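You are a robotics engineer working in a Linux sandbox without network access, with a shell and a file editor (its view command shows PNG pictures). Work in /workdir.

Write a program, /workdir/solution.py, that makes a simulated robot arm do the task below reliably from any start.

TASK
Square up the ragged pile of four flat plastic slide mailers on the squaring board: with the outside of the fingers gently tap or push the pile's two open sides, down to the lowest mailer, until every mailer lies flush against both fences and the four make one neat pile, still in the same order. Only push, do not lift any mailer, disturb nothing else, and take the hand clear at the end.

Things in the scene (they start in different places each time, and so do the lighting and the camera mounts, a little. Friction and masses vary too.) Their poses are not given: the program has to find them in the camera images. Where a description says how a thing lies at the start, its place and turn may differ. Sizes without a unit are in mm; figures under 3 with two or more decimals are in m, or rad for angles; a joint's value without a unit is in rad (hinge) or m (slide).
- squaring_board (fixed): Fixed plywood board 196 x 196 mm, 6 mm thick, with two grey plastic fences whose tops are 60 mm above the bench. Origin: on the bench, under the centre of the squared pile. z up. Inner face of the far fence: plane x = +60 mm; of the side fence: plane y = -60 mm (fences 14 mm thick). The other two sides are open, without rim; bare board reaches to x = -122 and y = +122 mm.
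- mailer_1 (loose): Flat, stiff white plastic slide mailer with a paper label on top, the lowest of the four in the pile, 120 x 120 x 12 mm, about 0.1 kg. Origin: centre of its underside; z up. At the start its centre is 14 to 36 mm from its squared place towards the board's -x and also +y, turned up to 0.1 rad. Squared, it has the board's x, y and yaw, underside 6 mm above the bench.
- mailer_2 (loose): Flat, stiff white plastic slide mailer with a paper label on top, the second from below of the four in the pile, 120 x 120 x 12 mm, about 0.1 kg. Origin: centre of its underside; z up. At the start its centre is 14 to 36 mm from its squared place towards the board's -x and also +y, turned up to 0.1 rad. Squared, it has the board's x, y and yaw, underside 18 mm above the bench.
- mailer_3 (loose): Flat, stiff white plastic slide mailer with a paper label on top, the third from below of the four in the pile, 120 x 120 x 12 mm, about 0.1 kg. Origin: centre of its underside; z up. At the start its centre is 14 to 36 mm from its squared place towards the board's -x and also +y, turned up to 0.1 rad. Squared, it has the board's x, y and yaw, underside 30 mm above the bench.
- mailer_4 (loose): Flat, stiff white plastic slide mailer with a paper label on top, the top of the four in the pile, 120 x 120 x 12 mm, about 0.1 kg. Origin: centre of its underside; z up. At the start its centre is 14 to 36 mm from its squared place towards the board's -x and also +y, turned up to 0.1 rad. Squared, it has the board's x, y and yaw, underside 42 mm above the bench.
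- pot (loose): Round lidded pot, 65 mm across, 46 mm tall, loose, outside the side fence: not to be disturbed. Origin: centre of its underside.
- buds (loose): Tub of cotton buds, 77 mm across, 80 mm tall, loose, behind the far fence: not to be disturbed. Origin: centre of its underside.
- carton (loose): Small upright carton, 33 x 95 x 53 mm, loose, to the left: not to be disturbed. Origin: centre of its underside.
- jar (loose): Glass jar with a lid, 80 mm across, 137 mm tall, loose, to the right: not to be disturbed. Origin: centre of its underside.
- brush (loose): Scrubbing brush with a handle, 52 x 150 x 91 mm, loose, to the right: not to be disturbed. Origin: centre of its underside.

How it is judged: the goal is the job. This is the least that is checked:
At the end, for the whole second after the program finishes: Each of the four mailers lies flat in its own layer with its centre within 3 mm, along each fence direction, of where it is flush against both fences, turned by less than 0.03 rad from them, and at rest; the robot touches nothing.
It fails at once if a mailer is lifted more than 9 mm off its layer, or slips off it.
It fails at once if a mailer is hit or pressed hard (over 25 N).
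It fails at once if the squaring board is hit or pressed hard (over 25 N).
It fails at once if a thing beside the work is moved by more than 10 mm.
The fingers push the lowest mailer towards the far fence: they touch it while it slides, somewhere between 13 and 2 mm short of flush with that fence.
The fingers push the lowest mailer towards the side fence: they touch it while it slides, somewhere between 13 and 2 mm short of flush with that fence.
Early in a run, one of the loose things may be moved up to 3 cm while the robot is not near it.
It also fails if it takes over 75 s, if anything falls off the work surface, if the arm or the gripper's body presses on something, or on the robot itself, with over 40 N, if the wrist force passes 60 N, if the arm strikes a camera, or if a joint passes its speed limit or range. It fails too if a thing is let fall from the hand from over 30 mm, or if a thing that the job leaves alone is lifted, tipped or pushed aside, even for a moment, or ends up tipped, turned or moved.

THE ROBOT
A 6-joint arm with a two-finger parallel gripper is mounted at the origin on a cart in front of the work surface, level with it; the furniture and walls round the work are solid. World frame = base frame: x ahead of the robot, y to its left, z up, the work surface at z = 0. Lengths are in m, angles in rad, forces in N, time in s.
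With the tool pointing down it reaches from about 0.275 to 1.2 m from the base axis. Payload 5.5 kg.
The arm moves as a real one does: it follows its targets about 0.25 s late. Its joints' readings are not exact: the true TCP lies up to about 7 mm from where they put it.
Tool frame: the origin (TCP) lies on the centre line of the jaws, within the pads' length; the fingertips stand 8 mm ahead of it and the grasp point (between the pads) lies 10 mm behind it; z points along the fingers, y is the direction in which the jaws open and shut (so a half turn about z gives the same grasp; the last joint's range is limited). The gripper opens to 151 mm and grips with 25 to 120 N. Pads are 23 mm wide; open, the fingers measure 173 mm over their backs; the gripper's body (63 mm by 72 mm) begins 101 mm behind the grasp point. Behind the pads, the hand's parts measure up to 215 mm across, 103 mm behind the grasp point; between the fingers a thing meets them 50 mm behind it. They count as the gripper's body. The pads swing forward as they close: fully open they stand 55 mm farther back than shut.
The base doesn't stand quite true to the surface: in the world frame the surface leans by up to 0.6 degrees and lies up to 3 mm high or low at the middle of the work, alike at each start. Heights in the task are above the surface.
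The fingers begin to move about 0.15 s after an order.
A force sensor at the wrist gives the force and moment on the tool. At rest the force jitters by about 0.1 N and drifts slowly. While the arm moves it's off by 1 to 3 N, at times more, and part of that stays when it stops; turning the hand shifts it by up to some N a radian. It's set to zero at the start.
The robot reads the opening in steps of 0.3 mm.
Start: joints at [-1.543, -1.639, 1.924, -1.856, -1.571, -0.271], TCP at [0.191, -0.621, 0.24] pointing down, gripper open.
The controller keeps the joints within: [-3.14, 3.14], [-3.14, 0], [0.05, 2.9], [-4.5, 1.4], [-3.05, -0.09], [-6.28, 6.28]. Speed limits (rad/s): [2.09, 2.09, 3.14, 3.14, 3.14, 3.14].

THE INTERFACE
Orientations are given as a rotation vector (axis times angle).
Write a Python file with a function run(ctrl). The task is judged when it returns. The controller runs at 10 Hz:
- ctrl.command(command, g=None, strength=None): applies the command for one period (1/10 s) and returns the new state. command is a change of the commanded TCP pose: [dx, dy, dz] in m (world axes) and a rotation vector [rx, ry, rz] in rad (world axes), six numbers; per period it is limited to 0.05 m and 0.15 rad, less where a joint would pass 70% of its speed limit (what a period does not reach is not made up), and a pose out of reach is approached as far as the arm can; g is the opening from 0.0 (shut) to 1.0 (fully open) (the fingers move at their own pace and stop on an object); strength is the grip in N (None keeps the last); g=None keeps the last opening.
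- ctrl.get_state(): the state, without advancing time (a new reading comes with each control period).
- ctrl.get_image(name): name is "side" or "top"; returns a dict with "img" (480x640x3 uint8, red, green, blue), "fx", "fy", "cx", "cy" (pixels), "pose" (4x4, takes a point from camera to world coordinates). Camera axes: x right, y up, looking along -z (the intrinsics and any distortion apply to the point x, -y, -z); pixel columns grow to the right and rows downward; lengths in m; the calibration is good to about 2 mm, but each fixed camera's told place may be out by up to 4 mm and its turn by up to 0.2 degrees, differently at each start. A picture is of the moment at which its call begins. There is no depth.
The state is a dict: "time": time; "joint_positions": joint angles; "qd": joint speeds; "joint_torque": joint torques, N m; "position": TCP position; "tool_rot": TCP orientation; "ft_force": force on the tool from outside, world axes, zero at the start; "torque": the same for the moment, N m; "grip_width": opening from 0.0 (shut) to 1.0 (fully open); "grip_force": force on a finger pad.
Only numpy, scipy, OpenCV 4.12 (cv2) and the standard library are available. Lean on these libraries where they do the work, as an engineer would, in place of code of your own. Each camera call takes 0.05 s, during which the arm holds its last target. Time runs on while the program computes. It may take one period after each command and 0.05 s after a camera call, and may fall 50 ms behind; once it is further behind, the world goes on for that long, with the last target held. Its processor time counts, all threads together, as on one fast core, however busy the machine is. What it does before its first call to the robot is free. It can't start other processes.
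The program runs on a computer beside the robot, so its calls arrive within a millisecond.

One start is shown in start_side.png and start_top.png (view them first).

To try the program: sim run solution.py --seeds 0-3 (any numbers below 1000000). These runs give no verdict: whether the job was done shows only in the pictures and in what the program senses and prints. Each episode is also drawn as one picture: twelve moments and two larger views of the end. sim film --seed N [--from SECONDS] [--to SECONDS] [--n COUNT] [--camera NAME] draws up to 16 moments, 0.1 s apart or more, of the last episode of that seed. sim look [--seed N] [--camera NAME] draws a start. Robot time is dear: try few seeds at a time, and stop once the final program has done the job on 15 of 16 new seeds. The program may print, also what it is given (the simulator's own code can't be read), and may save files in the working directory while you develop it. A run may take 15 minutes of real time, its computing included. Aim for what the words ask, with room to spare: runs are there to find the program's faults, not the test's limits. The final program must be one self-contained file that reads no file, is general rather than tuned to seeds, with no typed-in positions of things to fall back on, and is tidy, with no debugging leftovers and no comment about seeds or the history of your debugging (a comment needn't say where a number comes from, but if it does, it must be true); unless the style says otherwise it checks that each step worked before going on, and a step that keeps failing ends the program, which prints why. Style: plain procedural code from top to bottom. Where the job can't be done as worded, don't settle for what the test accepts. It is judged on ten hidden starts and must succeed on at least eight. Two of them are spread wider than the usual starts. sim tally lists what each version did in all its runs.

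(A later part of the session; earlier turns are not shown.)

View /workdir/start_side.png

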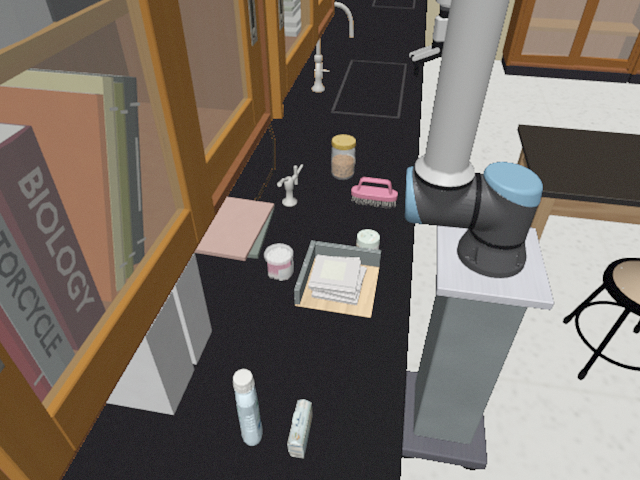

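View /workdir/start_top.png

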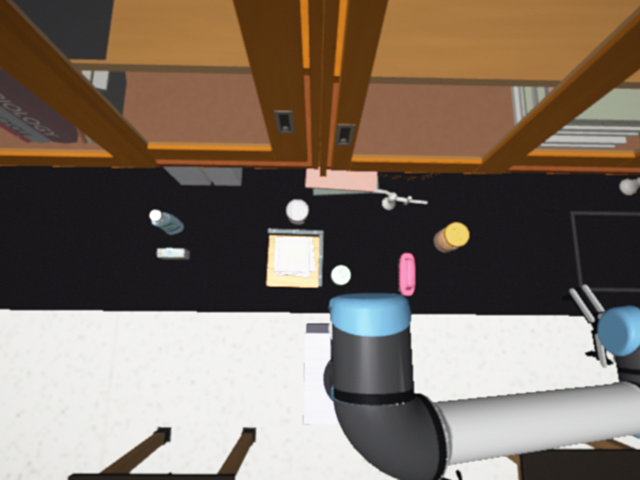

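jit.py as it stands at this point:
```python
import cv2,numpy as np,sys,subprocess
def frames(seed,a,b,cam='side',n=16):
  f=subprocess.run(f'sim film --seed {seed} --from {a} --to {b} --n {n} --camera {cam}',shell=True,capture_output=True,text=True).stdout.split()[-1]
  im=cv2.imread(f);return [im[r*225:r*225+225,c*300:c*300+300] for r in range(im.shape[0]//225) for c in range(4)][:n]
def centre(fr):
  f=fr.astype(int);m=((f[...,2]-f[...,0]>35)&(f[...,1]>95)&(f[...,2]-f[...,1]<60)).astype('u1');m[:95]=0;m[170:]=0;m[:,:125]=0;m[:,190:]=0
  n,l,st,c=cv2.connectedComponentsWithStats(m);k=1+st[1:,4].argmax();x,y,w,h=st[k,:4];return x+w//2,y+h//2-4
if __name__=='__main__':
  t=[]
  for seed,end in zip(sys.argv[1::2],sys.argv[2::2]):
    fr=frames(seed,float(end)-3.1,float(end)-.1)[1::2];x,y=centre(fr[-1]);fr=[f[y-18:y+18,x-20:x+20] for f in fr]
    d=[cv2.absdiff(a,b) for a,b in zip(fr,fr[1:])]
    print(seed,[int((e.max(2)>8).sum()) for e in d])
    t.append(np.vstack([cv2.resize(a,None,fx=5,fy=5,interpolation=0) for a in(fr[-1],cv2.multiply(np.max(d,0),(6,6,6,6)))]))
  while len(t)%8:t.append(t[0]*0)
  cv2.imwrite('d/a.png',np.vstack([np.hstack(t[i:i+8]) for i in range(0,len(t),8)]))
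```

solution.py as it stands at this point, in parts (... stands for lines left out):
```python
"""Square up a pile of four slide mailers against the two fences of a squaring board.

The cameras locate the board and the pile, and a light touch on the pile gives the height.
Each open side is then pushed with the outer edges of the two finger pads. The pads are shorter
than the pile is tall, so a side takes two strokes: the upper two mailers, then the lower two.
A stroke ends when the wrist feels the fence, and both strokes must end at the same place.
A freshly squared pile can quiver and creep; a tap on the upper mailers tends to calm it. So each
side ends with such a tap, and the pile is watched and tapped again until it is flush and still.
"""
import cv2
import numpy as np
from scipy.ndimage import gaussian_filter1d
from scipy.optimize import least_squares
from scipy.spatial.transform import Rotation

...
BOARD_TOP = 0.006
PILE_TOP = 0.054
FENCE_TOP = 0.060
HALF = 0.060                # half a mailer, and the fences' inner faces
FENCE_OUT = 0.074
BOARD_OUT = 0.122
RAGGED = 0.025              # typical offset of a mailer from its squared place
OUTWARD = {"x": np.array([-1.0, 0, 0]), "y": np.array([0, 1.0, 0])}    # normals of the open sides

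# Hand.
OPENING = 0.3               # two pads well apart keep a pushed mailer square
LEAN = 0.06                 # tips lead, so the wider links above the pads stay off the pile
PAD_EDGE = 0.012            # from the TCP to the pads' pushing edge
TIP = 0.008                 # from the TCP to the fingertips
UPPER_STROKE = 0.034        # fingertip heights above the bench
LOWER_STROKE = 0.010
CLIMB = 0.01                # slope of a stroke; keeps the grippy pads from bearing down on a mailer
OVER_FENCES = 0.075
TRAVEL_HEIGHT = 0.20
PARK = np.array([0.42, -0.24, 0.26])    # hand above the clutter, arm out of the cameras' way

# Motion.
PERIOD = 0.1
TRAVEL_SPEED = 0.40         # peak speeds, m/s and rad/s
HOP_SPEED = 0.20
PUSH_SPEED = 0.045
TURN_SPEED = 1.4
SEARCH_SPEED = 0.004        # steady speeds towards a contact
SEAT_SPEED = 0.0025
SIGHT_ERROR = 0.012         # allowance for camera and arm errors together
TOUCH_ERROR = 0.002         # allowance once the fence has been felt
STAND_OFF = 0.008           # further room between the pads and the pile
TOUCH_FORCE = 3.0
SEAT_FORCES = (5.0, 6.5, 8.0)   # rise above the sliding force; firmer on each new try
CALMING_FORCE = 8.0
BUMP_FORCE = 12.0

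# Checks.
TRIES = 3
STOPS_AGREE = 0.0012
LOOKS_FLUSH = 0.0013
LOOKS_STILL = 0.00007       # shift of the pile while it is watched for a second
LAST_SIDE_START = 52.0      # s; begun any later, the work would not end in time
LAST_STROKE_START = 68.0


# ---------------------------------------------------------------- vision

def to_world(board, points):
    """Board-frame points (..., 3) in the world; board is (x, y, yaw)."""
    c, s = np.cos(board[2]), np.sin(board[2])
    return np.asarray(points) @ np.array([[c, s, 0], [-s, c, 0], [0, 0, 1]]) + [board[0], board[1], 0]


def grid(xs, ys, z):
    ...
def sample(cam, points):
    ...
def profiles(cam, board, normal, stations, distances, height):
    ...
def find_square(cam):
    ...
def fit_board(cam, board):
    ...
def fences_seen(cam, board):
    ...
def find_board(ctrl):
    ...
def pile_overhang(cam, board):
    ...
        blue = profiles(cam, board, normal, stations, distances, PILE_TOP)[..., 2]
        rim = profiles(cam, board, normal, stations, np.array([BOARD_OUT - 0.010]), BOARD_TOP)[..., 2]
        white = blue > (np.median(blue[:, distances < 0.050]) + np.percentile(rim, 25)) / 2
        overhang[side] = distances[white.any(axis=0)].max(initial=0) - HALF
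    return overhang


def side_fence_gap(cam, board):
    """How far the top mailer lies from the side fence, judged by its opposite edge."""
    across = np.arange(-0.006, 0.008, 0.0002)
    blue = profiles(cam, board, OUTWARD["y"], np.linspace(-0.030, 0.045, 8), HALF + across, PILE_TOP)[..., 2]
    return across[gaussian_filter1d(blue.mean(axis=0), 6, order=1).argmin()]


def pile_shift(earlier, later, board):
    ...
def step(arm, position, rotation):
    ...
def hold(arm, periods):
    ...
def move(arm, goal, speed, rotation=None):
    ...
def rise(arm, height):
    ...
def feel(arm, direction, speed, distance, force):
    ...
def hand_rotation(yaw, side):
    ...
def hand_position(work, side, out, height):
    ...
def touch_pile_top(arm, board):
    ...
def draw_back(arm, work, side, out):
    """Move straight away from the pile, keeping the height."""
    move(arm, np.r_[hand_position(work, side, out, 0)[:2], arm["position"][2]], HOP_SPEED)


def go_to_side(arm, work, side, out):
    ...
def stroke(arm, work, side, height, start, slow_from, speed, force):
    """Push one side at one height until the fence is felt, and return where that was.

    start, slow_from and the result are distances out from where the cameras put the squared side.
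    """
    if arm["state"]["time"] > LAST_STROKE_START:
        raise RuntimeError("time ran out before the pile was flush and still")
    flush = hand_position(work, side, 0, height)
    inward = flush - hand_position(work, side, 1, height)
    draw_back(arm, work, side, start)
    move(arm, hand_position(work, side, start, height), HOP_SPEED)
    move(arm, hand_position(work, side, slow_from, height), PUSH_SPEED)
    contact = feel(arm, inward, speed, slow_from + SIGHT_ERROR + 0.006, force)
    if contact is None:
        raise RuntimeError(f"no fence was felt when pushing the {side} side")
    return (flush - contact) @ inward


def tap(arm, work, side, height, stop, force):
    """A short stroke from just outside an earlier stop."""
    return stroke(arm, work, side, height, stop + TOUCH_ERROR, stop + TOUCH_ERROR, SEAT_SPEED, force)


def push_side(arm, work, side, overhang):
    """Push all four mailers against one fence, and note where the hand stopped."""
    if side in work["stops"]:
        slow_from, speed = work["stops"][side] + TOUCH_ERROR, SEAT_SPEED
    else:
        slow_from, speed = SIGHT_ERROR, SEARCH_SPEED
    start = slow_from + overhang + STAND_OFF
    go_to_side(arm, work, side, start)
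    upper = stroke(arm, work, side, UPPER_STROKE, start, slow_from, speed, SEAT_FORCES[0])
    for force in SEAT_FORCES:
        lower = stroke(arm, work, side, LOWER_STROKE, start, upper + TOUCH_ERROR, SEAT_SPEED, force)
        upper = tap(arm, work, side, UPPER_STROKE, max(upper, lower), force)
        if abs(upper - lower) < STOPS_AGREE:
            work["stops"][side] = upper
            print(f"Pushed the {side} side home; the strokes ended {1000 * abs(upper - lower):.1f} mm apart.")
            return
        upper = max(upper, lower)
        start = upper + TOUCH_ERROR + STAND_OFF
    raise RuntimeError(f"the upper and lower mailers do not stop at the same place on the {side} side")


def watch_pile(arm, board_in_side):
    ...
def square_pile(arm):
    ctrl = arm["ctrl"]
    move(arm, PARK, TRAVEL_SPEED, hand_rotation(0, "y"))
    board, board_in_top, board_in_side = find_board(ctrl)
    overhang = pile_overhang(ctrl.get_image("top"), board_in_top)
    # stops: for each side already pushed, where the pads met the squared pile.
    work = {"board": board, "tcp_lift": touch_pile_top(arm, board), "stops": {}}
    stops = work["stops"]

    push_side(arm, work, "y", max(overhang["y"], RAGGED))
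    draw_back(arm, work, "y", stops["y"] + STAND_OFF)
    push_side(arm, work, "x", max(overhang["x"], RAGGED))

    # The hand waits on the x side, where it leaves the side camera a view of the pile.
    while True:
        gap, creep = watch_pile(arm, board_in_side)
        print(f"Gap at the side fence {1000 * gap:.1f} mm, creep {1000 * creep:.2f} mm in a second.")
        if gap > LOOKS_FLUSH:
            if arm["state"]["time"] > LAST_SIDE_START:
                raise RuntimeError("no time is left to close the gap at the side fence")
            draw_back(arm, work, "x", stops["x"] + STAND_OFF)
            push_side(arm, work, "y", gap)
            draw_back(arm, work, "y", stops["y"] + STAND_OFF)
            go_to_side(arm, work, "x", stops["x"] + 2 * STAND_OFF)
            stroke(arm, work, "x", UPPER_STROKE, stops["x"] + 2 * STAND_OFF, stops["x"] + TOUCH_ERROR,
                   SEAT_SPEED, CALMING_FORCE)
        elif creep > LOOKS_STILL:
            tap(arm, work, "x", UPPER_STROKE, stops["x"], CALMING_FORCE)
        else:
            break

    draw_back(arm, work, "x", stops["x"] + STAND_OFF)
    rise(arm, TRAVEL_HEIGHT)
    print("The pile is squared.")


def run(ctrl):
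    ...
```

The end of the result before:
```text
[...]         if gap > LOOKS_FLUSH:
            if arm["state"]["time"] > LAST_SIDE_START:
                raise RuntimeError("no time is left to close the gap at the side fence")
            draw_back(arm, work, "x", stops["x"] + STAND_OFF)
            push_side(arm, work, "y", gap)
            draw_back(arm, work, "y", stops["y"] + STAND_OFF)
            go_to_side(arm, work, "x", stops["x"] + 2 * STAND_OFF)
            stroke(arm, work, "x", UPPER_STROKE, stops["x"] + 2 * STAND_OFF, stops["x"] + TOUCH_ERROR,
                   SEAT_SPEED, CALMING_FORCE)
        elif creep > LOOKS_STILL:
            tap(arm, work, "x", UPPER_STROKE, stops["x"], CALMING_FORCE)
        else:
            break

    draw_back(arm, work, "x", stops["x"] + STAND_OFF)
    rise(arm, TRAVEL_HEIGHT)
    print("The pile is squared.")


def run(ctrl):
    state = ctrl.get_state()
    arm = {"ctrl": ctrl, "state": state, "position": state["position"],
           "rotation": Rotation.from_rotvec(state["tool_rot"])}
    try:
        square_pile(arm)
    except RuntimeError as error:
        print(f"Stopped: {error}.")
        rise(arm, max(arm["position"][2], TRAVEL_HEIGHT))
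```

```bash
cd /workdir; python3 - <<'E'
s=open('solution.py').read()
def rep(a,b):
    global s
    assert s.count(a)==1,a
    s=s.replace(a,b)
rep('''def tap(arm, work, side, height, stop, force):
    """A short stroke from just outside an earlier stop."""
    return stroke(arm, work, side, height,''','''def tap(arm, work, side, stop, force):
    """A short stroke on the upper mailers from just outside an earlier stop."""
    return stroke(arm, work, side, UPPER_STROKE,''')
rep("tap(arm, work, side, UPPER_STROKE, max","tap(arm, work, side, max")
rep('tap(arm, work, "x", UPPER_STROKE, stops','tap(arm, work, "x", stops')
open('solution.py','w').write(s)
E
cat > fin.py <<'E'
import re,sys,cv2,numpy as np
from jit import centre,frames
t=[]
for seed,end in re.findall(r'seed (\d+): ran \(([\d.]+) s',open(sys.argv[1]).read()):
    fr=frames(seed,float(end)-1.55,float(end)-.05)[-10:];x,y=centre(fr[-1]);x-=4
    d=[cv2.absdiff(a,b)[y-12:y+18,x-20:x+20] for a,b in zip(fr,fr[1:])]
    print(seed,'changed pixels in the last second',[int((e.max(2)>8).sum()) for e in d])
    import glob;im=cv2.imread(sorted(glob.glob(f'pics/film_*_{seed}.png'))[-1])[675:,600:]
    t.append(cv2.putText(cv2.resize(im[2*y-46:2*y+42,2*x-44:2*x+44],(440,440),interpolation=cv2.INTER_CUBIC),seed,(5,430),0,.8,(0,255,0),2))
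while len(t)%4:t.append(t[0]*0)
cv2.imwrite('d/a.png',np.vstack([np.hstack(t[i:i+4]) for i in range(0,len(t),4)]))
E
sim run solution.py --seeds 100-107 | tee d/f1.txt | grep -v drawn; python3 fin.py d/f1.txt
```

View /workdir/d/a.png

```text
seed 100: ran (45.88 s, 0.23 s of it while the program computed)
  peaks (forces smoothed over 0.04 s; joint_speed as a share of its limit): {'wrist_N': 16.68, 'joint_speed': 0.45}
  printed:
    Pushed the y side home; the strokes ended 0.2 mm apart.
    Pushed the x side home; the strokes ended 0.3 mm apart.
    Gap at the side fence 0.2 mm, creep 0.00 mm in a second.
    The pile is squared.
seed 101: ran (70.76 s, 0.21 s of it while the program computed)
  peaks (forces smoothed over 0.04 s; joint_speed as a share of its limit): {'wrist_N': 15.0, 'joint_speed': 0.52}
  printed:
    Pushed the y side home; the strokes ended 0.1 mm apart.
    Pushed the x side home; the strokes ended 0.2 mm apart.
    Gap at the side fence 1.2 mm, creep 0.27 mm in a second.
    Gap at the side fence 2.0 mm, creep 0.25 mm in a second.
    Pushed the y side home; the strokes ended 0.0 mm apart.
    Gap at the side fence 1.0 mm, creep 0.16 mm in a second.
    Gap at the side fence 1.4 mm, creep 0.20 mm in a second.
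    Stopped: no time is left to close the gap at the side fence.
seed 102: ran (46.0 s, 0.75 s of it while the program computed)
  peaks (forces smoothed over 0.04 s; joint_speed as a share of its limit): {'wrist_N': 10.64, 'joint_speed': 0.48}
  printed:
    Pushed the y side home; the strokes ended 0.1 mm apart.
    Pushed the x side home; the strokes ended 0.3 mm apart.
    Gap at the side fence -0.0 mm, creep 0.01 mm in a second.
    The pile is squared.
seed 103: ran (48.49 s, 0.34 s of it while the program computed)
  peaks (forces smoothed over 0.04 s; joint_speed as a share of its limit): {'wrist_N': 12.08, 'joint_speed': 0.53}
  printed:
    Pushed the y side home; the strokes ended 0.0 mm apart.
    Pushed the x side home; the strokes ended 0.1 mm apart.
    Gap at the side fence 0.2 mm, creep 0.00 mm in a second.
    The pile is squared.
seed 104: ran (54.35 s, 0.1 s of it while the program computed)
  peaks (forces smoothed over 0.04 s; joint_speed as a share of its limit): {'wrist_N': 13.17, 'joint_speed': 0.44}
  printed:
    Pushed the y side home; the strokes ended 0.1 mm apart.
    Pushed the x side home; the strokes ended 0.3 mm apart.
    Gap at the side fence 0.4 mm, creep 0.20 mm in a second.
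    Gap at the side fence 1.0 mm, creep 0.20 mm in a second.
    Gap at the side fence 1.2 mm, creep 0.00 mm in a second.
    The pile is squared.
seed 105: ran (47.7 s, 0.25 s of it while the program computed)
  peaks (forces smoothed over 0.04 s; joint_speed as a share of its limit): {'wrist_N': 14.92, 'joint_speed': 0.46}
  printed:
    Pushed the y side home; the strokes ended 0.2 mm apart.
    Pushed the x side home; the strokes ended 0.3 mm apart.
    Gap at the side fence -0.0 mm, creep 0.00 mm in a second.
    The pile is squared.
seed 106: ran (46.25 s, 0.2 s of it while the program computed)
  peaks (forces smoothed over 0.04 s; joint_speed as a share of its limit): {'wrist_N': 16.23, 'joint_speed': 0.54}
  printed:
    Pushed the y side home; the strokes ended 0.1 mm apart.
    Pushed the x side home; the strokes ended 0.2 mm apart.
    Gap at the side fence -0.8 mm, creep 0.01 mm in a second.
    The pile is squared.
seed 107: ran (48.25 s, 0.2 s of it while the program computed)
  peaks (forces smoothed over 0.04 s; joint_speed as a share of its limit): {'wrist_N': 10.57, 'joint_speed': 0.52}
  printed:
    Pushed the y side home; the strokes ended 0.2 mm apart.
    Pushed the x side home; the strokes ended 0.0 mm apart.
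    Gap at the side fence 0.6 mm, creep 0.01 mm in a second.
    The pile is squared.
8 run
100 changed pixels in the last second [0, 0, 0, 0, 0, 0, 0, 0, 0]
101 changed pixels in the last second [7, 7, 4, 7, 6, 7, 2, 6, 10]
102 changed pixels in the last second [0, 0, 0, 0, 0, 0, 0, 0, 0]
103 changed pixels in the last second [0, 0, 0, 0, 0, 0, 0, 0, 0]
104 changed pixels in the last second [0, 0, 0, 0, 0, 0, 0, 0, 0]
105 changed pixels in the last second [0, 0, 0, 0, 0, 0, 0, 0, 0]
106 changed pixels in the last second [0, 0, 0, 0, 0, 0, 0, 0, 0]
107 changed pixels in the last second [0, 0, 0, 0, 0, 0, 0, 0, 0]
```

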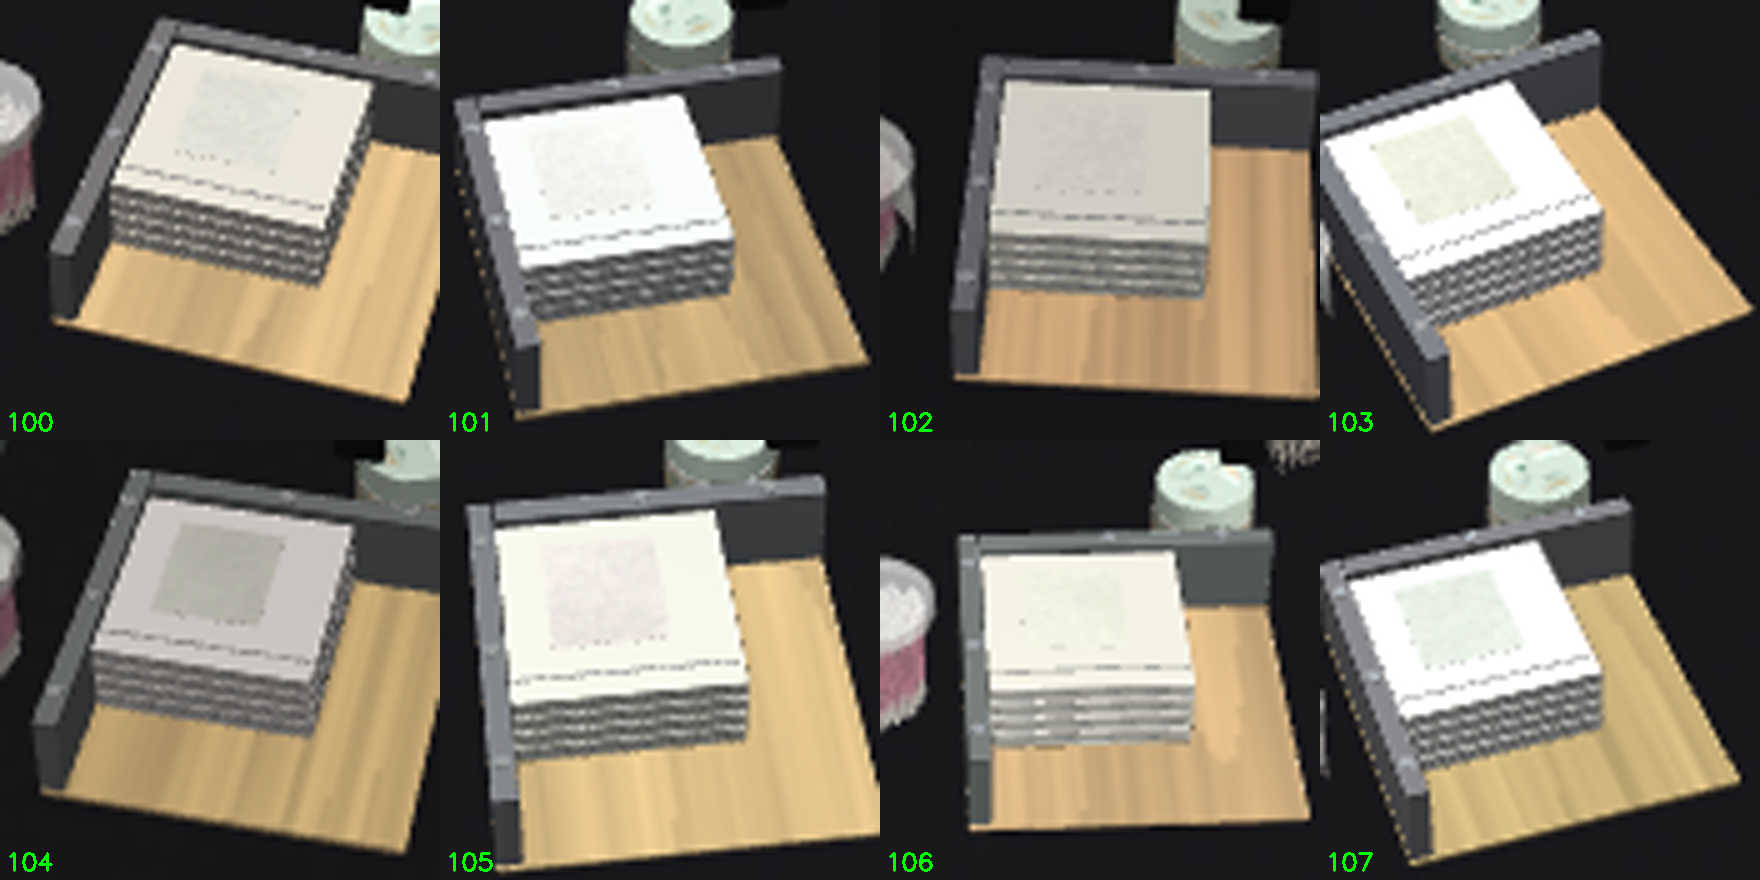

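```bash
cd /workdir; sim run solution.py --seeds 108-115 | tee d/f2.txt | grep -v drawn; python3 fin.py d/f2.txt; sim tally | tail -4
```

View /workdir/d/a.png

```text
seed 108: ran (46.83 s, 0.18 s of it while the program computed)
  peaks (forces smoothed over 0.04 s; joint_speed as a share of its limit): {'wrist_N': 16.35, 'joint_speed': 0.47}
  printed:
    Pushed the y side home; the strokes ended 0.2 mm apart.
    Pushed the x side home; the strokes ended 0.3 mm apart.
    Gap at the side fence -0.2 mm, creep 0.00 mm in a second.
    The pile is squared.
seed 109: ran (47.34 s, 0.19 s of it while the program computed)
  peaks (forces smoothed over 0.04 s; joint_speed as a share of its limit): {'wrist_N': 12.25, 'joint_speed': 0.48}
  printed:
    Pushed the y side home; the strokes ended 0.2 mm apart.
    Pushed the x side home; the strokes ended 0.2 mm apart.
    Gap at the side fence -0.0 mm, creep 0.00 mm in a second.
    The pile is squared.
seed 110: ran (47.96 s, 0.21 s of it while the program computed)
  peaks (forces smoothed over 0.04 s; joint_speed as a share of its limit): {'wrist_N': 11.03, 'joint_speed': 0.47}
  printed:
    Pushed the y side home; the strokes ended 0.0 mm apart.
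    Pushed the x side home; the strokes ended 0.2 mm apart.
    Gap at the side fence -0.6 mm, creep 0.00 mm in a second.
    The pile is squared.
seed 111: ran (46.71 s, 0.16 s of it while the program computed)
  peaks (forces smoothed over 0.04 s; joint_speed as a share of its limit): {'wrist_N': 15.68, 'joint_speed': 0.52}
  printed:
    Pushed the y side home; the strokes ended 0.2 mm apart.
    Pushed the x side home; the strokes ended 0.1 mm apart.
    Gap at the side fence -1.4 mm, creep 0.01 mm in a second.
    The pile is squared.
seed 112: ran (47.29 s, 0.14 s of it while the program computed)
  peaks (forces smoothed over 0.04 s; joint_speed as a share of its limit): {'wrist_N': 14.55, 'joint_speed': 0.44}
  printed:
    Pushed the y side home; the strokes ended 0.1 mm apart.
    Pushed the x side home; the strokes ended 0.2 mm apart.
    Gap at the side fence -0.8 mm, creep 0.00 mm in a second.
    The pile is squared.
seed 113: ran (73.08 s, 0.12 s of it while the program computed)
  peaks (forces smoothed over 0.04 s; joint_speed as a share of its limit): {'wrist_N': 16.1, 'joint_speed': 0.55}
  printed:
    Pushed the y side home; the strokes ended 0.0 mm apart.
    Pushed the x side home; the strokes ended 0.1 mm apart.
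    Gap at the side fence -0.0 mm, creep 0.10 mm in a second.
    Gap at the side fence 0.4 mm, creep 0.22 mm in a second.
    Gap at the side fence 1.0 mm, creep 0.22 mm in a second.
    Gap at the side fence 1.6 mm, creep 0.18 mm in a second.
    Pushed the y side home; the strokes ended 0.0 mm apart.
    Gap at the side fence 1.4 mm, creep 0.21 mm in a second.
    Stopped: no time is left to close the gap at the side fence.
seed 114: ran (71.08 s, 0.23 s of it while the program computed)
  peaks (forces smoothed over 0.04 s; joint_speed as a share of its limit): {'wrist_N': 12.58, 'joint_speed': 0.52}
  printed:
    Pushed the y side home; the strokes ended 0.1 mm apart.
    Pushed the x side home; the strokes ended 0.2 mm apart.
    Gap at the side fence -0.0 mm, creep 0.19 mm in a second.
    Gap at the side fence 0.6 mm, creep 0.25 mm in a second.
    Gap at the side fence 1.6 mm, creep 0.32 mm in a second.
    Pushed the y side home; the strokes ended 0.1 mm apart.
    Gap at the side fence -0.2 mm, creep 0.22 mm in a second.
    Stopped: time ran out before the pile was flush and still.
seed 115: ran (71.34 s, 0.19 s of it while the program computed)
  peaks (forces smoothed over 0.04 s; joint_speed as a share of its limit): {'wrist_N': 15.14, 'joint_speed': 0.54}
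  printed:
    Pushed the y side home; the strokes ended 0.3 mm apart.
    Pushed the x side home; the strokes ended 0.2 mm apart.
    Gap at the side fence 0.8 mm, creep 0.16 mm in a second.
    Gap at the side fence 1.2 mm, creep 0.19 mm in a second.
    Gap at the side fence 1.4 mm, creep 0.02 mm in a second.
    Pushed the y side home; the strokes ended 0.1 mm apart.
    Gap at the side fence 0.4 mm, creep 0.01 mm in a second.
    The pile is squared.
8 run
108 changed pixels in the last second [0, 0, 0, 0, 0, 0, 0, 0, 0]
109 changed pixels in the last second [0, 0, 0, 0, 0, 0, 0, 0, 0]
110 changed pixels in the last second [0, 0, 0, 0, 0, 0, 0, 0, 0]
111 changed pixels in the last second [0, 0, 0, 0, 0, 0, 0, 0, 0]
112 changed pixels in the last second [0, 0, 0, 0, 0, 0, 0, 0, 0]
113 changed pixels in the last second [1, 6, 4, 6, 3, 5, 6, 2, 2]
114 changed pixels in the last second [6, 7, 2, 8, 8, 8, 6, 8, 7]
115 changed pixels in the last second [0, 0, 0, 0, 0, 0, 0, 0, 0]
version 11, dev.py: 3 runs, on seeds 10-12; peak wrist force 14 N, highest fall 0 mm, largest shift of a thing to be left alone 0 mm
version 12, dev.py: 4 runs, on seeds 10-13; peak wrist force 14 N, highest fall 0 mm, largest shift of a thing to be left alone 0 mm
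version 13, dev.py: 2 runs, on seeds 10,12; peak wrist force 13 N, highest fall 0 mm, largest shift of a thing to be left alone 0 mm
version 14, solution.py as it stands: 16 runs, on seeds 100-115; peak wrist force 17 N, highest fall 0 mm, largest shift of a thing to be left alone 0 mm
```

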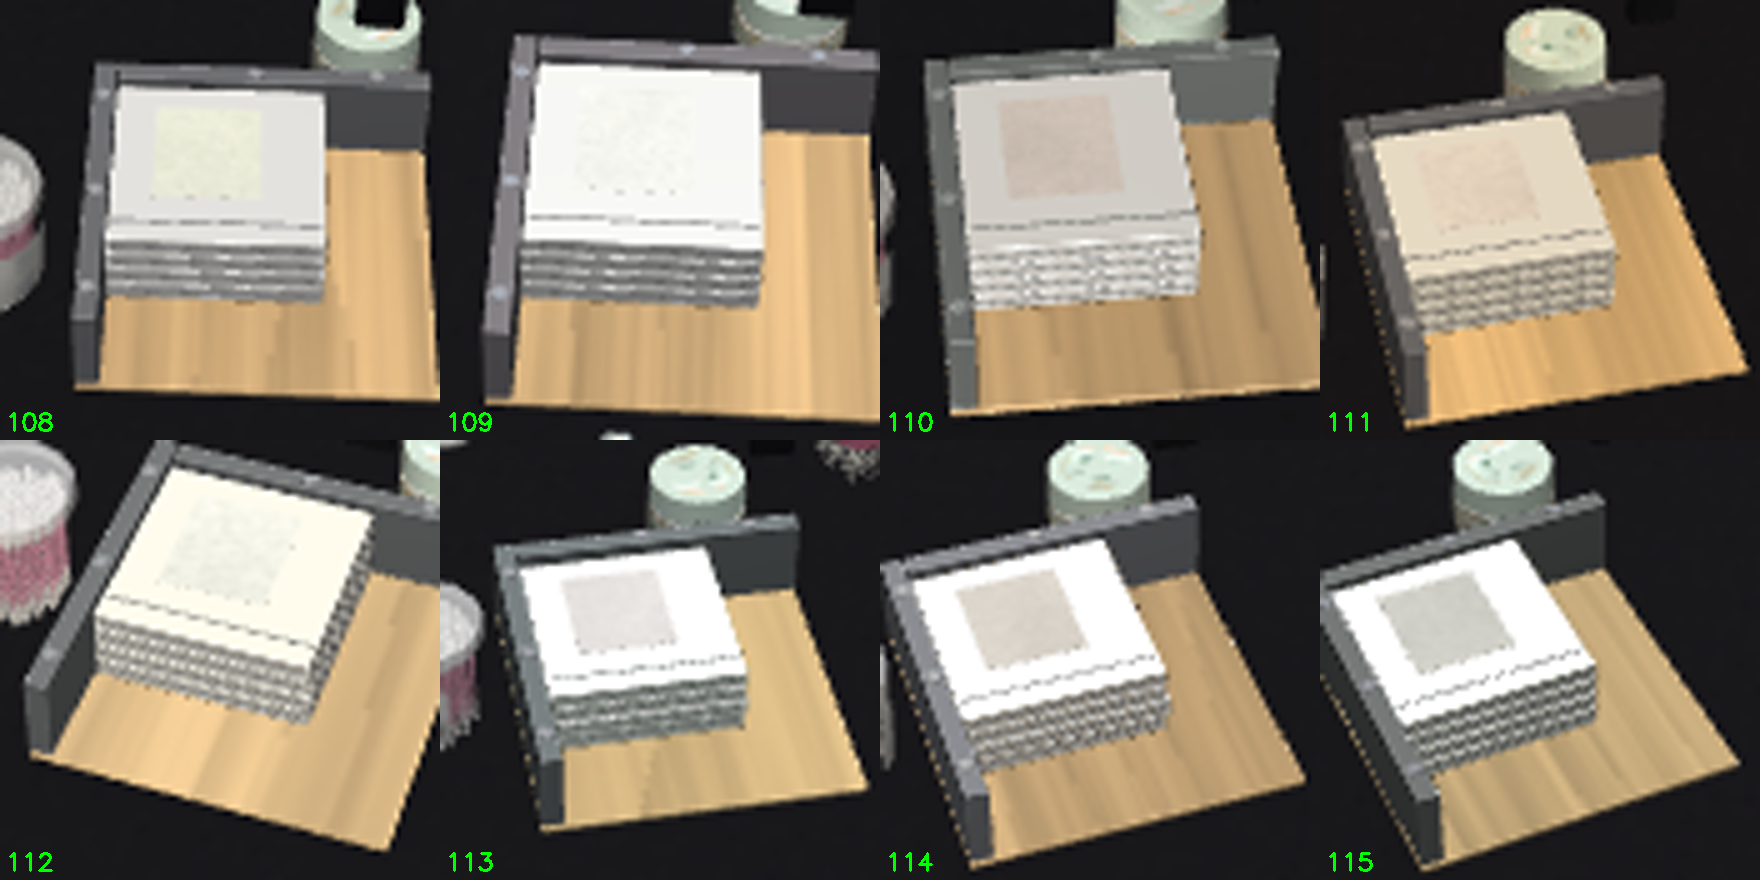

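```bash
cd /workdir; cat > ex4.txt <<'E'

def look(arm,bs,name):
    g,c=watch_pile(arm,bs);print('%-14s t %.1f gap %.1f creep %.2f'%(name,arm['state']['time'],g*1000,c*1000));return c<LOOKS_STILL
def twist(arm,work,h,shear,off):
    side=to_world((0,0,work['board'][2]),OUTWARD['y']);inward=to_world((0,0,work['board'][2]),-OUTWARD['x'])
    p=hand_position(work,'x',work['stops']['x']+.003,h)+off*side
    move(arm,p,HOP_SPEED);hold(arm,1);f0=arm['state']['ft_force']
    for i in range(30):
        s=step(arm,arm['position']+inward*.00025,arm['rotation'])
        if np.linalg.norm(s['ft_force']-f0)>3:break
    step(arm,s['position'],arm['rotation']);G=[]
    for i in range(5):
        s=step(arm,arm['position']+side*shear/3*(i<3),arm['rotation']);G.append(((f0-s['ft_force'])@inward).round(1))
    print('   F',np.array(G));step(arm,arm['position']-.002*inward,arm['rotation']);hold(arm,2)
def square_pile(arm):
    ctrl = arm["ctrl"]
    move(arm, PARK, TRAVEL_SPEED, hand_rotation(0, "y"))
    board, bt, bs = find_board(ctrl)
    overhang = pile_overhang(ctrl.get_image("top"), bt)
    work = {"board": board, "tcp_lift": touch_pile_top(arm, board), "stops": {}};stops=work['stops']
    push_side(arm, work, "y", max(overhang["y"], RAGGED))
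    draw_back(arm, work, "y", stops["y"] + STAND_OFF)
    push_side(arm, work, "x", max(overhang["x"], RAGGED))
    calm=look(arm,bs,'pushed')
    while arm['state']['time']<66:
        if calm:
            s=stops['x']+.003;stroke(arm,work,'x',LOWER_STROKE,s,s,SEAT_SPEED,5);tap(arm,work,'x',stops['x'],5);calm=look(arm,bs,' re-excite')
            continue
        for h in(.034,.046,.022):
            if calm or arm['state']['time']>68:break
            twist(arm,work,h,.0007,.065);calm=look(arm,bs,'twist %g'%h)
LAST_STROKE_START=72
E
cat solution.py ex4.txt > dev.py; for s in 101 113-114; do sim run dev.py --seeds $s | grep -v -e Pushed -e drawn; done
```

```text
seed 101: ran (70.66 s, 0.21 s of it while the program computed)
  peaks (forces smoothed over 0.04 s; joint_speed as a share of its limit): {'wrist_N': 10.6, 'joint_speed': 0.52}
  printed:
    pushed         t 43.6 gap 1.2 creep 0.27
       F [4.3 3.2 2.5 2.2 1.9]
    twist 0.034    t 48.3 gap 2.6 creep 0.43
       F [5.3 3.8 3.4 3.  3.1]
    twist 0.046    t 52.4 gap 3.8 creep 0.36
       F [6.  4.5 3.2 3.  3.1]
    twist 0.022    t 56.8 gap 4.8 creep 0.26
       F [5.3 3.9 2.8 2.8 2.9]
    twist 0.034    t 60.9 gap 5.6 creep 0.24
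       F [4.5 3.4 3.  2.5 2.3]
    twist 0.046    t 64.9 gap 5.8 creep 0.24
       F [6.2 4.3 2.9 2.6 2.7]
    twist 0.022    t 69.3 gap 6.0 creep 0.18
1 run
seed 113: ran (70.18 s, 0.12 s of it while the program computed)
  peaks (forces smoothed over 0.04 s; joint_speed as a share of its limit): {'wrist_N': 16.1, 'joint_speed': 0.55}
  printed:
    pushed         t 43.3 gap -0.0 creep 0.10
       F [5.  3.6 2.9 2.6 2.6]
    twist 0.034    t 48.0 gap 0.4 creep 0.28
       F [5.9 4.3 3.7 3.5 3.2]
    twist 0.046    t 52.1 gap 1.4 creep 0.29
       F [4.1 3.1 2.3 2.  2. ]
    twist 0.022    t 56.4 gap 2.4 creep 0.32
       F [5.8 4.3 3.1 2.9 3.1]
    twist 0.034    t 60.5 gap 3.4 creep 0.36
       F [5.3 4.  3.1 3.  3.1]
    twist 0.046    t 64.5 gap 4.4 creep 0.37
       F [5.3 3.8 3.2 2.8 2.8]
    twist 0.022    t 68.8 gap 5.4 creep 0.29
seed 114: ran (68.55 s, 0.1 s of it while the program computed)
  peaks (forces smoothed over 0.04 s; joint_speed as a share of its limit): {'wrist_N': 12.42, 'joint_speed': 0.52}
  printed:
    pushed         t 44.0 gap 0.8 creep 0.01
     re-excite     t 49.8 gap 1.6 creep 0.01
     re-excite     t 55.5 gap 2.4 creep 0.02
     re-excite     t 61.4 gap 3.0 creep 0.01
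     re-excite     t 67.2 gap 3.8 creep 0.40
2 run
```

```bash
cd /workdir; python3 - <<'E'
s=open('ex4.txt').read()
a=s.index("def twist");b=s.index("def square_pile")
s=s[:a]+'''def squeeze(arm,work,h,force,dwell):
    inward=to_world((0,0,work['board'][2]),-OUTWARD['x'])
    move(arm,hand_position(work,'x',work['stops']['x']+.0015,h),HOP_SPEED);f0=arm['state']['ft_force']
    for i in range(30):
        s=step(arm,arm['position']+inward*.00025,arm['rotation'])
        if np.linalg.norm(s['ft_force']-f0)>force:break
    step(arm,s['position']+inward*.0001,arm['rotation']);G=[]
    for i in range(dwell+7):
        s=step(arm,arm['position']-inward*.00008*(i>=dwell),arm['rotation']);G.append(np.linalg.norm(f0-s['ft_force']).round(1))
    print('   F',np.array(G));step(arm,arm['position']-.0012*inward,arm['rotation']);hold(arm,2)
'''+s[b:]
a=s.index("    while arm['state']['time']<66");b=s.index("LAST_STROKE")
s=s[:a]+'''    while arm['state']['time']<66:
        if calm:
            s=stops['x']+.002;stroke(arm,work,'x',LOWER_STROKE,s,s,SEAT_SPEED,5);print(' re-excite')
        squeeze(arm,work,.034,5,8);calm=look(arm,bs,'squeeze')
'''+s[b:]
open('ex5.txt','w').write(s)
E
cat solution.py ex5.txt > dev.py; for s in 101 113 12; do sim run dev.py --seeds $s | grep -v -e Pushed -e drawn; done
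```

```text
seed 101: ran (73.34 s, 0.09 s of it while the program computed)
  peaks (forces smoothed over 0.04 s; joint_speed as a share of its limit): {'wrist_N': 11.31, 'joint_speed': 0.52}
  printed:
    pushed         t 43.3 gap 1.2 creep 0.27
       F [11.1  8.9  7.4  6.8  6.6  6.4  6.4  6.4  6.2  5.8  5.   3.9  2.8  1.7
      0.9]
    squeeze        t 47.4 gap 1.8 creep 0.27
       F [10.6  8.4  7.3  6.7  6.3  6.2  6.1  6.1  6.2  5.6  4.7  3.4  2.3  1.5
      0.5]
    squeeze        t 51.5 gap 2.2 creep 0.00
     re-excite
       F [9.9 7.8 6.6 6.1 5.6 5.6 5.5 5.6 5.4 5.  3.7 3.  1.9 0.7 0.1]
    squeeze        t 58.3 gap 2.6 creep 0.01
     re-excite
       F [10.4  8.4  7.2  6.6  6.3  6.2  6.   6.   6.   5.6  4.6  3.4  2.6  1.6
      0.7]
    squeeze        t 65.1 gap 3.0 creep 0.02
     re-excite
       F [10.4  8.2  7.1  6.4  6.3  6.1  6.   5.9  5.9  5.5  4.8  3.3  2.3  1.4
      0.6]
    squeeze        t 71.9 gap 3.4 creep 0.01
1 run
seed 113: ran (69.26 s, 0.21 s of it while the program computed)
  peaks (forces smoothed over 0.04 s; joint_speed as a share of its limit): {'wrist_N': 16.04, 'joint_speed': 0.55}
  printed:
    pushed         t 43.3 gap -0.0 creep 0.09
       F [11.2  9.   7.6  6.9  6.5  6.2  6.2  6.2  6.   5.5  4.6  3.8  2.8  2.
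      1.2]
    squeeze        t 47.4 gap 0.4 creep 0.24
       F [11.6  9.4  8.   7.4  7.   6.8  6.7  6.8  6.7  6.1  5.3  4.4  3.5  2.7
      1.7]
    squeeze        t 51.5 gap 1.0 creep 0.21
       F [10.8  8.9  7.6  6.9  6.7  6.6  6.4  6.2  6.4  5.8  5.   4.1  3.4  2.6
      1.7]
    squeeze        t 55.6 gap 1.4 creep 0.20
       F [10.4  8.4  7.1  6.5  6.3  5.9  6.   6.   6.1  5.5  4.8  3.9  2.9  2.1
      1.2]
    squeeze        t 59.7 gap 2.0 creep 0.22
       F [10.4  8.6  7.1  6.6  6.4  6.3  6.1  6.   6.   5.7  4.8  4.1  3.   2.5
      1.2]
    squeeze        t 63.8 gap 2.6 creep 0.26
       F [10.7  8.7  7.7  7.   6.6  6.4  6.4  6.4  6.2  5.8  5.   4.3  3.4  2.6
      1.6]
    squeeze        t 67.9 gap 3.2 creep 0.26
1 run
seed 12: ran (72.0 s, 0.15 s of it while the program computed)
  peaks (forces smoothed over 0.04 s; joint_speed as a share of its limit): {'wrist_N': 13.0, 'joint_speed': 0.48}
  printed:
    pushed         t 44.7 gap 0.2 creep 0.14
       F [10.1  8.4  7.2  6.4  6.3  6.   6.   5.9  5.8  5.5  4.6  3.6  2.7  2.
      1.2]
    squeeze        t 48.8 gap 0.4 creep 0.11
       F [10.   8.   6.8  6.4  6.2  5.9  5.8  5.9  5.8  5.3  4.5  3.7  2.7  2.1
      1.2]
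    squeeze        t 52.9 gap 0.8 creep 0.11
       F [9.9 8.2 7.1 6.4 6.1 5.7 5.7 5.9 5.7 5.1 4.5 3.5 2.5 1.9 0.8]
    squeeze        t 57.0 gap 1.0 creep 0.01
     re-excite
       F [10.   8.4  7.2  6.5  6.3  6.1  6.1  6.1  6.   5.4  4.5  3.7  2.9  2.1
      1.3]
    squeeze        t 63.8 gap 1.2 creep 0.01
     re-excite
       F [10.1  8.5  7.2  6.6  6.3  6.2  6.1  6.1  6.   5.6  4.7  3.8  2.8  2.
      1.2]
    squeeze        t 70.6 gap 1.4 creep 0.01
1 run
```

```bash
cd /workdir; cat > ex6.txt <<'E'

SIGHT_ERROR=.004;LAST_STROKE_START=72
def square_pile(arm):
    ctrl = arm["ctrl"]
    move(arm, PARK, TRAVEL_SPEED, hand_rotation(0, "y"))
    board, bt, bs = find_board(ctrl)
    overhang = pile_overhang(ctrl.get_image("top"), bt)
    work = {"board": board, "tcp_lift": .0066-.004*(board[1]-.2), "stops": {}};stops=work['stops']
    move(arm,hand_position(work,'y',.055,.18),TRAVEL_SPEED,hand_rotation(board[2],'y'))
    push_side(arm, work, "y", overhang["y"]+.006)
    draw_back(arm, work, "y", stops["y"] + STAND_OFF)
    push_side(arm, work, "x", overhang["x"]+.006)
    def seq(q):
        for c in q:
            s=stops['x']+.0015;stroke(arm,work,'x',.010+.012*(int(c)-1),s,s,SEAT_SPEED,5)
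        g,c=watch_pile(arm,bs);print('%-6s t %.1f gap %.1f creep %.2f'%(q,arm['state']['time'],g*1000,c*1000))
    seq('')
    for q in SEQS:
        if arm['state']['time']+2*len(q)<71:seq(q)
E
(cat solution.py ex6.txt; echo "SEQS=['13','13','413','1234','13']") > dev.py; for s in 101 113 12; do sim run dev.py --seeds $s | grep -v -e Pushed -e drawn -e peaks -e printed; done
```

```text
seed 101: ran (66.14 s, 0.09 s of it while the program computed)
           t 34.3 gap 1.2 creep 0.25
    13     t 39.3 gap 2.0 creep 0.01
    13     t 44.3 gap 2.6 creep 0.01
    413    t 51.2 gap 3.0 creep 0.01
    1234   t 59.5 gap 3.8 creep 0.01
    13     t 64.7 gap 4.2 creep 0.01
1 run
seed 113: ran (65.58 s, 0.12 s of it while the program computed)
           t 34.3 gap -0.0 creep 0.13
    13     t 39.2 gap 0.6 creep 0.01
    13     t 44.2 gap 1.4 creep 0.22
    413    t 51.0 gap 3.0 creep 0.20
    1234   t 59.2 gap 4.8 creep 0.28
    13     t 64.2 gap 5.4 creep 0.01
1 run
seed 12: ran (67.8 s, 0.15 s of it while the program computed)
           t 35.5 gap 0.4 creep 0.14
    13     t 40.6 gap 0.6 creep 0.11
    13     t 45.7 gap 1.0 creep 0.11
    413    t 52.7 gap 2.0 creep 0.01
    1234   t 61.1 gap 2.4 creep 0.00
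    13     t 66.4 gap 2.8 creep 0.00
1 run
```

```bash
cd /workdir; cat > m5.py <<'E'
import pickle,glob
from solution import *
def edge(c,b,n,d,z,st,ch):
    ac=np.arange(-.006,.008,.0002);p=profiles(c,b,n,st,d+ac,z)[...,ch]
    return 1000*ac[gaussian_filter1d(p.mean(0),6,order=1).argmin()],1000*np.median(ac[gaussian_filter1d(p,6,axis=1,order=1).argmin(1)])
for i,f in enumerate(sorted(glob.glob('d/r*.pkl'))[:10]):
    rec,log,imgs=pickle.load(open(f,'rb'));c=imgs[-1][1];b=fit_board(imgs[1][1],rec['board'][1])[0]
    st=np.linspace(-.03,.045,8);e=edge(c,b,(0,1),.06,.054,st,2);g=edge(c,b,(0,-1),.074,.06,np.linspace(-.03,.06,8),2)
    ref=[c for n,c in imgs if n=='stroke'][2]
    print(b.round(3),'pile %.1f fence %.1f sum %.1f'%(e[0],g[1],e[0]+g[1]),' vs earlier picture %.1f'%(e[0]-edge(ref,b,(0,1),.06,.054,st,2)[0]))
E
python3 m5.py
```

```text
[ 0.469  0.184 -0.075] pile -0.4 fence 1.8 sum 1.4  vs earlier picture -0.2
[0.467 0.218 0.653] pile -0.4 fence 1.4 sum 1.0  vs earlier picture -0.2
[ 0.388  0.255 -0.081] pile -0.0 fence 1.1 sum 1.1  vs earlier picture -0.2
[0.456 0.043 0.34 ] pile -0.2 fence 4.8 sum 4.6  vs earlier picture -0.2
[0.384 0.33  0.093] pile 0.4 fence 1.2 sum 1.6  vs earlier picture -0.2
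[0.413 0.221 0.164] pile -0.4 fence 1.7 sum 1.3  vs earlier picture -0.2
[0.368 0.37  0.002] pile 0.8 fence 1.2 sum 2.0  vs earlier picture -0.2
[0.401 0.268 0.07 ] pile -0.2 fence 2.3 sum 2.1  vs earlier picture -0.2
[0.387 0.28  0.39 ] pile -0.2 fence 0.8 sum 0.6  vs earlier picture 0.0
[ 0.462  0.096 -0.125] pile -0.6 fence 4.8 sum 4.2  vs earlier picture -1.0
```

```bash
cd /workdir; cp solution.py d/v14.py; python3 - <<'E'
s=open('solution.py').read()
def rep(a,b):
    global s
    assert s.count(a)==1,a
    s=s.replace(a,b)
rep('''A freshly squared pile can quiver and creep; a tap on the upper mailers tends to calm it. So each
side ends with such a tap, and the pile is watched and tapped again until it is flush and still.
''','''A freshly squared pile can quiver, its upper three mailers creeping along a fence. Seating the
lowest mailer and then the upper ones tends to calm it, so each side ends that way, and the pile
is watched and tapped again until it is flush and still.
''')
rep("LOWER_STROKE = 0.010\n","MIDDLE_STROKE = 0.022\nLOWER_STROKE = 0.010\n")
rep("PUSH_SPEED = 0.045","PUSH_SPEED = 0.055")
rep("TOUCH_ERROR = 0.002 ","TOUCH_ERROR = 0.0015")
rep("CALMING_FORCE = 8.0\n","")
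a=s.index("LOOKS_FLUSH = ");b=s.index("\n\n# ---------------------------------------------------------------- vision")
s=s[:a]+'''DRIFT_LIMIT = 0.0016        # of the top mailer, away from the side fence
DRIFT_PER_TRY = 0.0007      # what a creeping pile adds to that during one try at calming it
LOOKS_STILL = 0.00007       # shift of the pile while it is watched for a second
LAST_SIDE_START = 53.0      # s; begun any later, the work would not end in time
LAST_TRY_START = 66.0
'''+s[b:]
rep('''def side_fence_gap(cam, board):
    """How far the top mailer lies from the side fence, judged by its opposite edge."""''','''def top_edge(cam, board):
    """Where the top mailer's edge on the open y side appears, outwards of its squared place."""''')
rep("np.linspace(-0.030, 0.045, 8)","np.linspace(-0.045, 0.010, 6)")
rep('''    if arm["state"]["time"] > LAST_STROKE_START:
        raise RuntimeError("time ran out before the pile was flush and still")
''','')
a=s.index("def tap(");b=s.index("def run(")
s=s[:a]+'''def tap(arm, work, side, height, stop, force=SEAT_FORCES[0]):
    """A short stroke from just outside an earlier stop."""
    return stroke(arm, work, side, height, stop + TOUCH_ERROR, stop + TOUCH_ERROR, SEAT_SPEED, force)


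def push_side(arm, work, side, start):
    """Push all four mailers against one fence, and note where the hand stopped."""
    upper = stroke(arm, work, side, UPPER_STROKE, start, SIGHT_ERROR, SEARCH_SPEED, SEAT_FORCES[0])
    for force in SEAT_FORCES:
        lower = stroke(arm, work, side, LOWER_STROKE, start, upper + TOUCH_ERROR, SEAT_SPEED, force)
        upper = tap(arm, work, side, UPPER_STROKE, max(upper, lower), force)
        if abs(upper - lower) < STOPS_AGREE:
            work["stops"][side] = upper
            print(f"Pushed the {side} side home; the strokes ended {1000 * abs(upper - lower):.1f} mm apart.")
            return
        upper = max(upper, lower)
        start = upper + STAND_OFF
    raise RuntimeError(f"the upper and lower mailers do not stop at the same place on the {side} side")


def reseat(arm, work, side, heights):
    """Tap a side that has been pushed before, at each height in turn, and check the stops."""
    stop = work["stops"][side]
    for height in heights:
        if not any(abs(tap(arm, work, side, height, stop, force) - stop) < STOPS_AGREE for force in SEAT_FORCES):
            raise RuntimeError(f"the {side} side no longer stops where it did")


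def close_side_gap(arm, work, drift):
    """From the x side, go round and tap the upper three mailers back to the side fence, and return."""
    stops = work["stops"]
    start = stops["y"] + drift + STAND_OFF
    draw_back(arm, work, "x", stops["x"] + STAND_OFF)
    go_to_side(arm, work, "y", start)
    move(arm, hand_position(work, "y", start, MIDDLE_STROKE), HOP_SPEED)
    reseat(arm, work, "y", (MIDDLE_STROKE, UPPER_STROKE))
    draw_back(arm, work, "y", stops["y"] + STAND_OFF)
    go_to_side(arm, work, "x", stops["x"] + STAND_OFF)


def watch_pile(arm, board_in_side):
    """Hold still for a second; returns the place of the top mailer's edge, and the pile's shift."""
    earlier = [arm["ctrl"].get_image("side") for _ in range(2)]
    hold(arm, 9)
    later = [arm["ctrl"].get_image("side") for _ in range(2)]
    return top_edge(later[-1], board_in_side), pile_shift(earlier, later, board_in_side)


def square_pile(arm):
    ctrl = arm["ctrl"]
    move(arm, PARK, TRAVEL_SPEED, hand_rotation(0, "y"))
    board, board_in_top, board_in_side = find_board(ctrl)
    overhang = pile_overhang(ctrl.get_image("top"), board_in_top)
    starts = {side: max(overhang[side], RAGGED) + SIGHT_ERROR + STAND_OFF for side in OUTWARD}
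    # stops: for each side already pushed, where the pads met the squared pile.
    stops = {}
    work = {"board": board, "tcp_lift": touch_pile_top(arm, board), "stops": stops}

    go_to_side(arm, work, "y", starts["y"])
    push_side(arm, work, "y", starts["y"])
    draw_back(arm, work, "y", stops["y"] + STAND_OFF)

    # With the hand on the x side, the side camera has a view of the pile.
    go_to_side(arm, work, "x", starts["x"])
    flush_edge = top_edge(ctrl.get_image("side"), board_in_side)
    push_side(arm, work, "x", starts["x"])

    while True:
        edge, creep = watch_pile(arm, board_in_side)
        drift, still = edge - flush_edge, creep < LOOKS_STILL
        print(f"Drift from the side fence {1000 * drift:.1f} mm, creep {1000 * creep:.2f} mm in a second.")
        if still and drift < DRIFT_LIMIT:
            break
        gap_needs_closing = drift + DRIFT_PER_TRY > DRIFT_LIMIT
        if arm["state"]["time"] > (LAST_SIDE_START if gap_needs_closing else LAST_TRY_START):
            raise RuntimeError("time ran out before the pile was flush and still")
        if gap_needs_closing:
            close_side_gap(arm, work, drift)
            flush_edge = top_edge(ctrl.get_image("side"), board_in_side)
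            move(arm, hand_position(work, "x", stops["x"] + STAND_OFF, LOWER_STROKE), HOP_SPEED)
        reseat(arm, work, "x", (LOWER_STROKE, UPPER_STROKE))

    draw_back(arm, work, "x", stops["x"] + STAND_OFF)
    rise(arm, TRAVEL_HEIGHT)
    print("The pile is squared.")


'''+s[b:]
rep('''    """Move straight away from the pile, keeping the height."""
    move(arm, np.r_[hand_position(work, side, out, 0)[:2], arm["position"][2]], HOP_SPEED)''','''    """Move to a distance from the pile's side, keeping the height."""
    move(arm, np.r_[hand_position(work, side, out, 0)[:2], arm["position"][2]], HOP_SPEED)''')
s=s.replace("draw_back","stand_at")
open('solution.py','w').write(s)
w=open('wrap.txt').read().replace("if t<71:","if t<70:");open('wrap.txt','w').write(w)
E
cat solution.py wrap.txt > dev.py; for s in 101 113-114 12; do sim run dev.py --seeds $s | grep -v -e drawn -e printed; done
```

```text
seed 101: ran (51.56 s, 0.31 s of it while the program computed)
  peaks (forces smoothed over 0.04 s; joint_speed as a share of its limit): {'wrist_N': 10.69, 'joint_speed': 0.52}
      y h34 stop -1.52 t 18.1 peak 7.5
      y h10 stop -1.67 t 22.7 peak 7.9
      y h34 stop -1.56 t 24.7 peak 5.9
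    Pushed the y side home; the strokes ended 0.1 mm apart.
      x h34 stop -2.70 t 34.2 peak 10.3
      x h10 stop -2.87 t 38.8 peak 10.2
      x h34 stop -2.77 t 40.8 peak 10.7
    Pushed the x side home; the strokes ended 0.1 mm apart.
    Drift from the side fence 0.8 mm, creep 0.26 mm in a second.
      x h10 stop -2.86 t 43.9 peak 9.5
      x h34 stop -2.70 t 45.8 peak 7.1
    Drift from the side fence 1.6 mm, creep 0.01 mm in a second.
    The pile is squared.
    AFTER 2.0 0.01
1 run
seed 113: ran (67.61 s, 0.21 s of it while the program computed)
  peaks (forces smoothed over 0.04 s; joint_speed as a share of its limit): {'wrist_N': 11.95, 'joint_speed': 0.55}
      y h34 stop -3.40 t 18.2 peak 7.3
      y h10 stop -3.46 t 23.0 peak 9.3
      y h34 stop -3.43 t 25.0 peak 7.2
    Pushed the y side home; the strokes ended 0.0 mm apart.
      x h34 stop 0.94 t 33.9 peak 9.7
      x h10 stop 0.78 t 38.6 peak 12.3
      x h34 stop 0.81 t 40.6 peak 8.9
    Pushed the x side home; the strokes ended 0.0 mm apart.
    Drift from the side fence 0.8 mm, creep 0.12 mm in a second.
      x h10 stop 0.88 t 43.6 peak 7.0
      x h34 stop 0.76 t 45.6 peak 10.6
    Drift from the side fence 1.6 mm, creep 0.20 mm in a second.
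      y h22 stop -3.42 t 52.5 peak 7.7
      y h34 stop -3.42 t 54.3 peak 7.0
      x h10 stop 0.86 t 60.0 peak 7.0
      x h34 stop 0.86 t 61.9 peak 6.5
    Drift from the side fence 1.0 mm, creep 0.00 mm in a second.
    The pile is squared.
    AFTER 1.0 0.01
seed 114: ran (47.08 s, 0.23 s of it while the program computed)
  peaks (forces smoothed over 0.04 s; joint_speed as a share of its limit): {'wrist_N': 13.13, 'joint_speed': 0.52}
      y h34 stop -0.64 t 17.6 peak 8.0
      y h10 stop -0.72 t 22.0 peak 8.2
      y h34 stop -0.67 t 24.0 peak 6.6
    Pushed the y side home; the strokes ended 0.1 mm apart.
      x h34 stop -7.07 t 34.6 peak 11.4
      x h10 stop -7.23 t 39.3 peak 14.0
      x h34 stop -7.13 t 41.3 peak 11.5
    Pushed the x side home; the strokes ended 0.1 mm apart.
    Drift from the side fence 0.8 mm, creep 0.01 mm in a second.
    The pile is squared.
    AFTER 0.6 0.0
2 run
seed 12: ran (52.84 s, 0.29 s of it while the program computed)
  peaks (forces smoothed over 0.04 s; joint_speed as a share of its limit): {'wrist_N': 13.1, 'joint_speed': 0.48}
      y h34 stop -1.64 t 19.0 peak 8.1
      y h10 stop -1.54 t 23.6 peak 7.7
      y h34 stop -1.52 t 25.6 peak 5.2
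    Pushed the y side home; the strokes ended 0.0 mm apart.
      x h34 stop -2.82 t 35.4 peak 12.4
      x h10 stop -2.88 t 40.1 peak 12.7
      x h34 stop -2.67 t 42.0 peak 7.9
    Pushed the x side home; the strokes ended 0.2 mm apart.
    Drift from the side fence 0.0 mm, creep 0.10 mm in a second.
      x h10 stop -2.79 t 45.1 peak 6.6
      x h34 stop -2.73 t 47.1 peak 9.8
    Drift from the side fence -0.2 mm, creep 0.04 mm in a second.
    The pile is squared.
    AFTER 0.2 0.09
1 run
```

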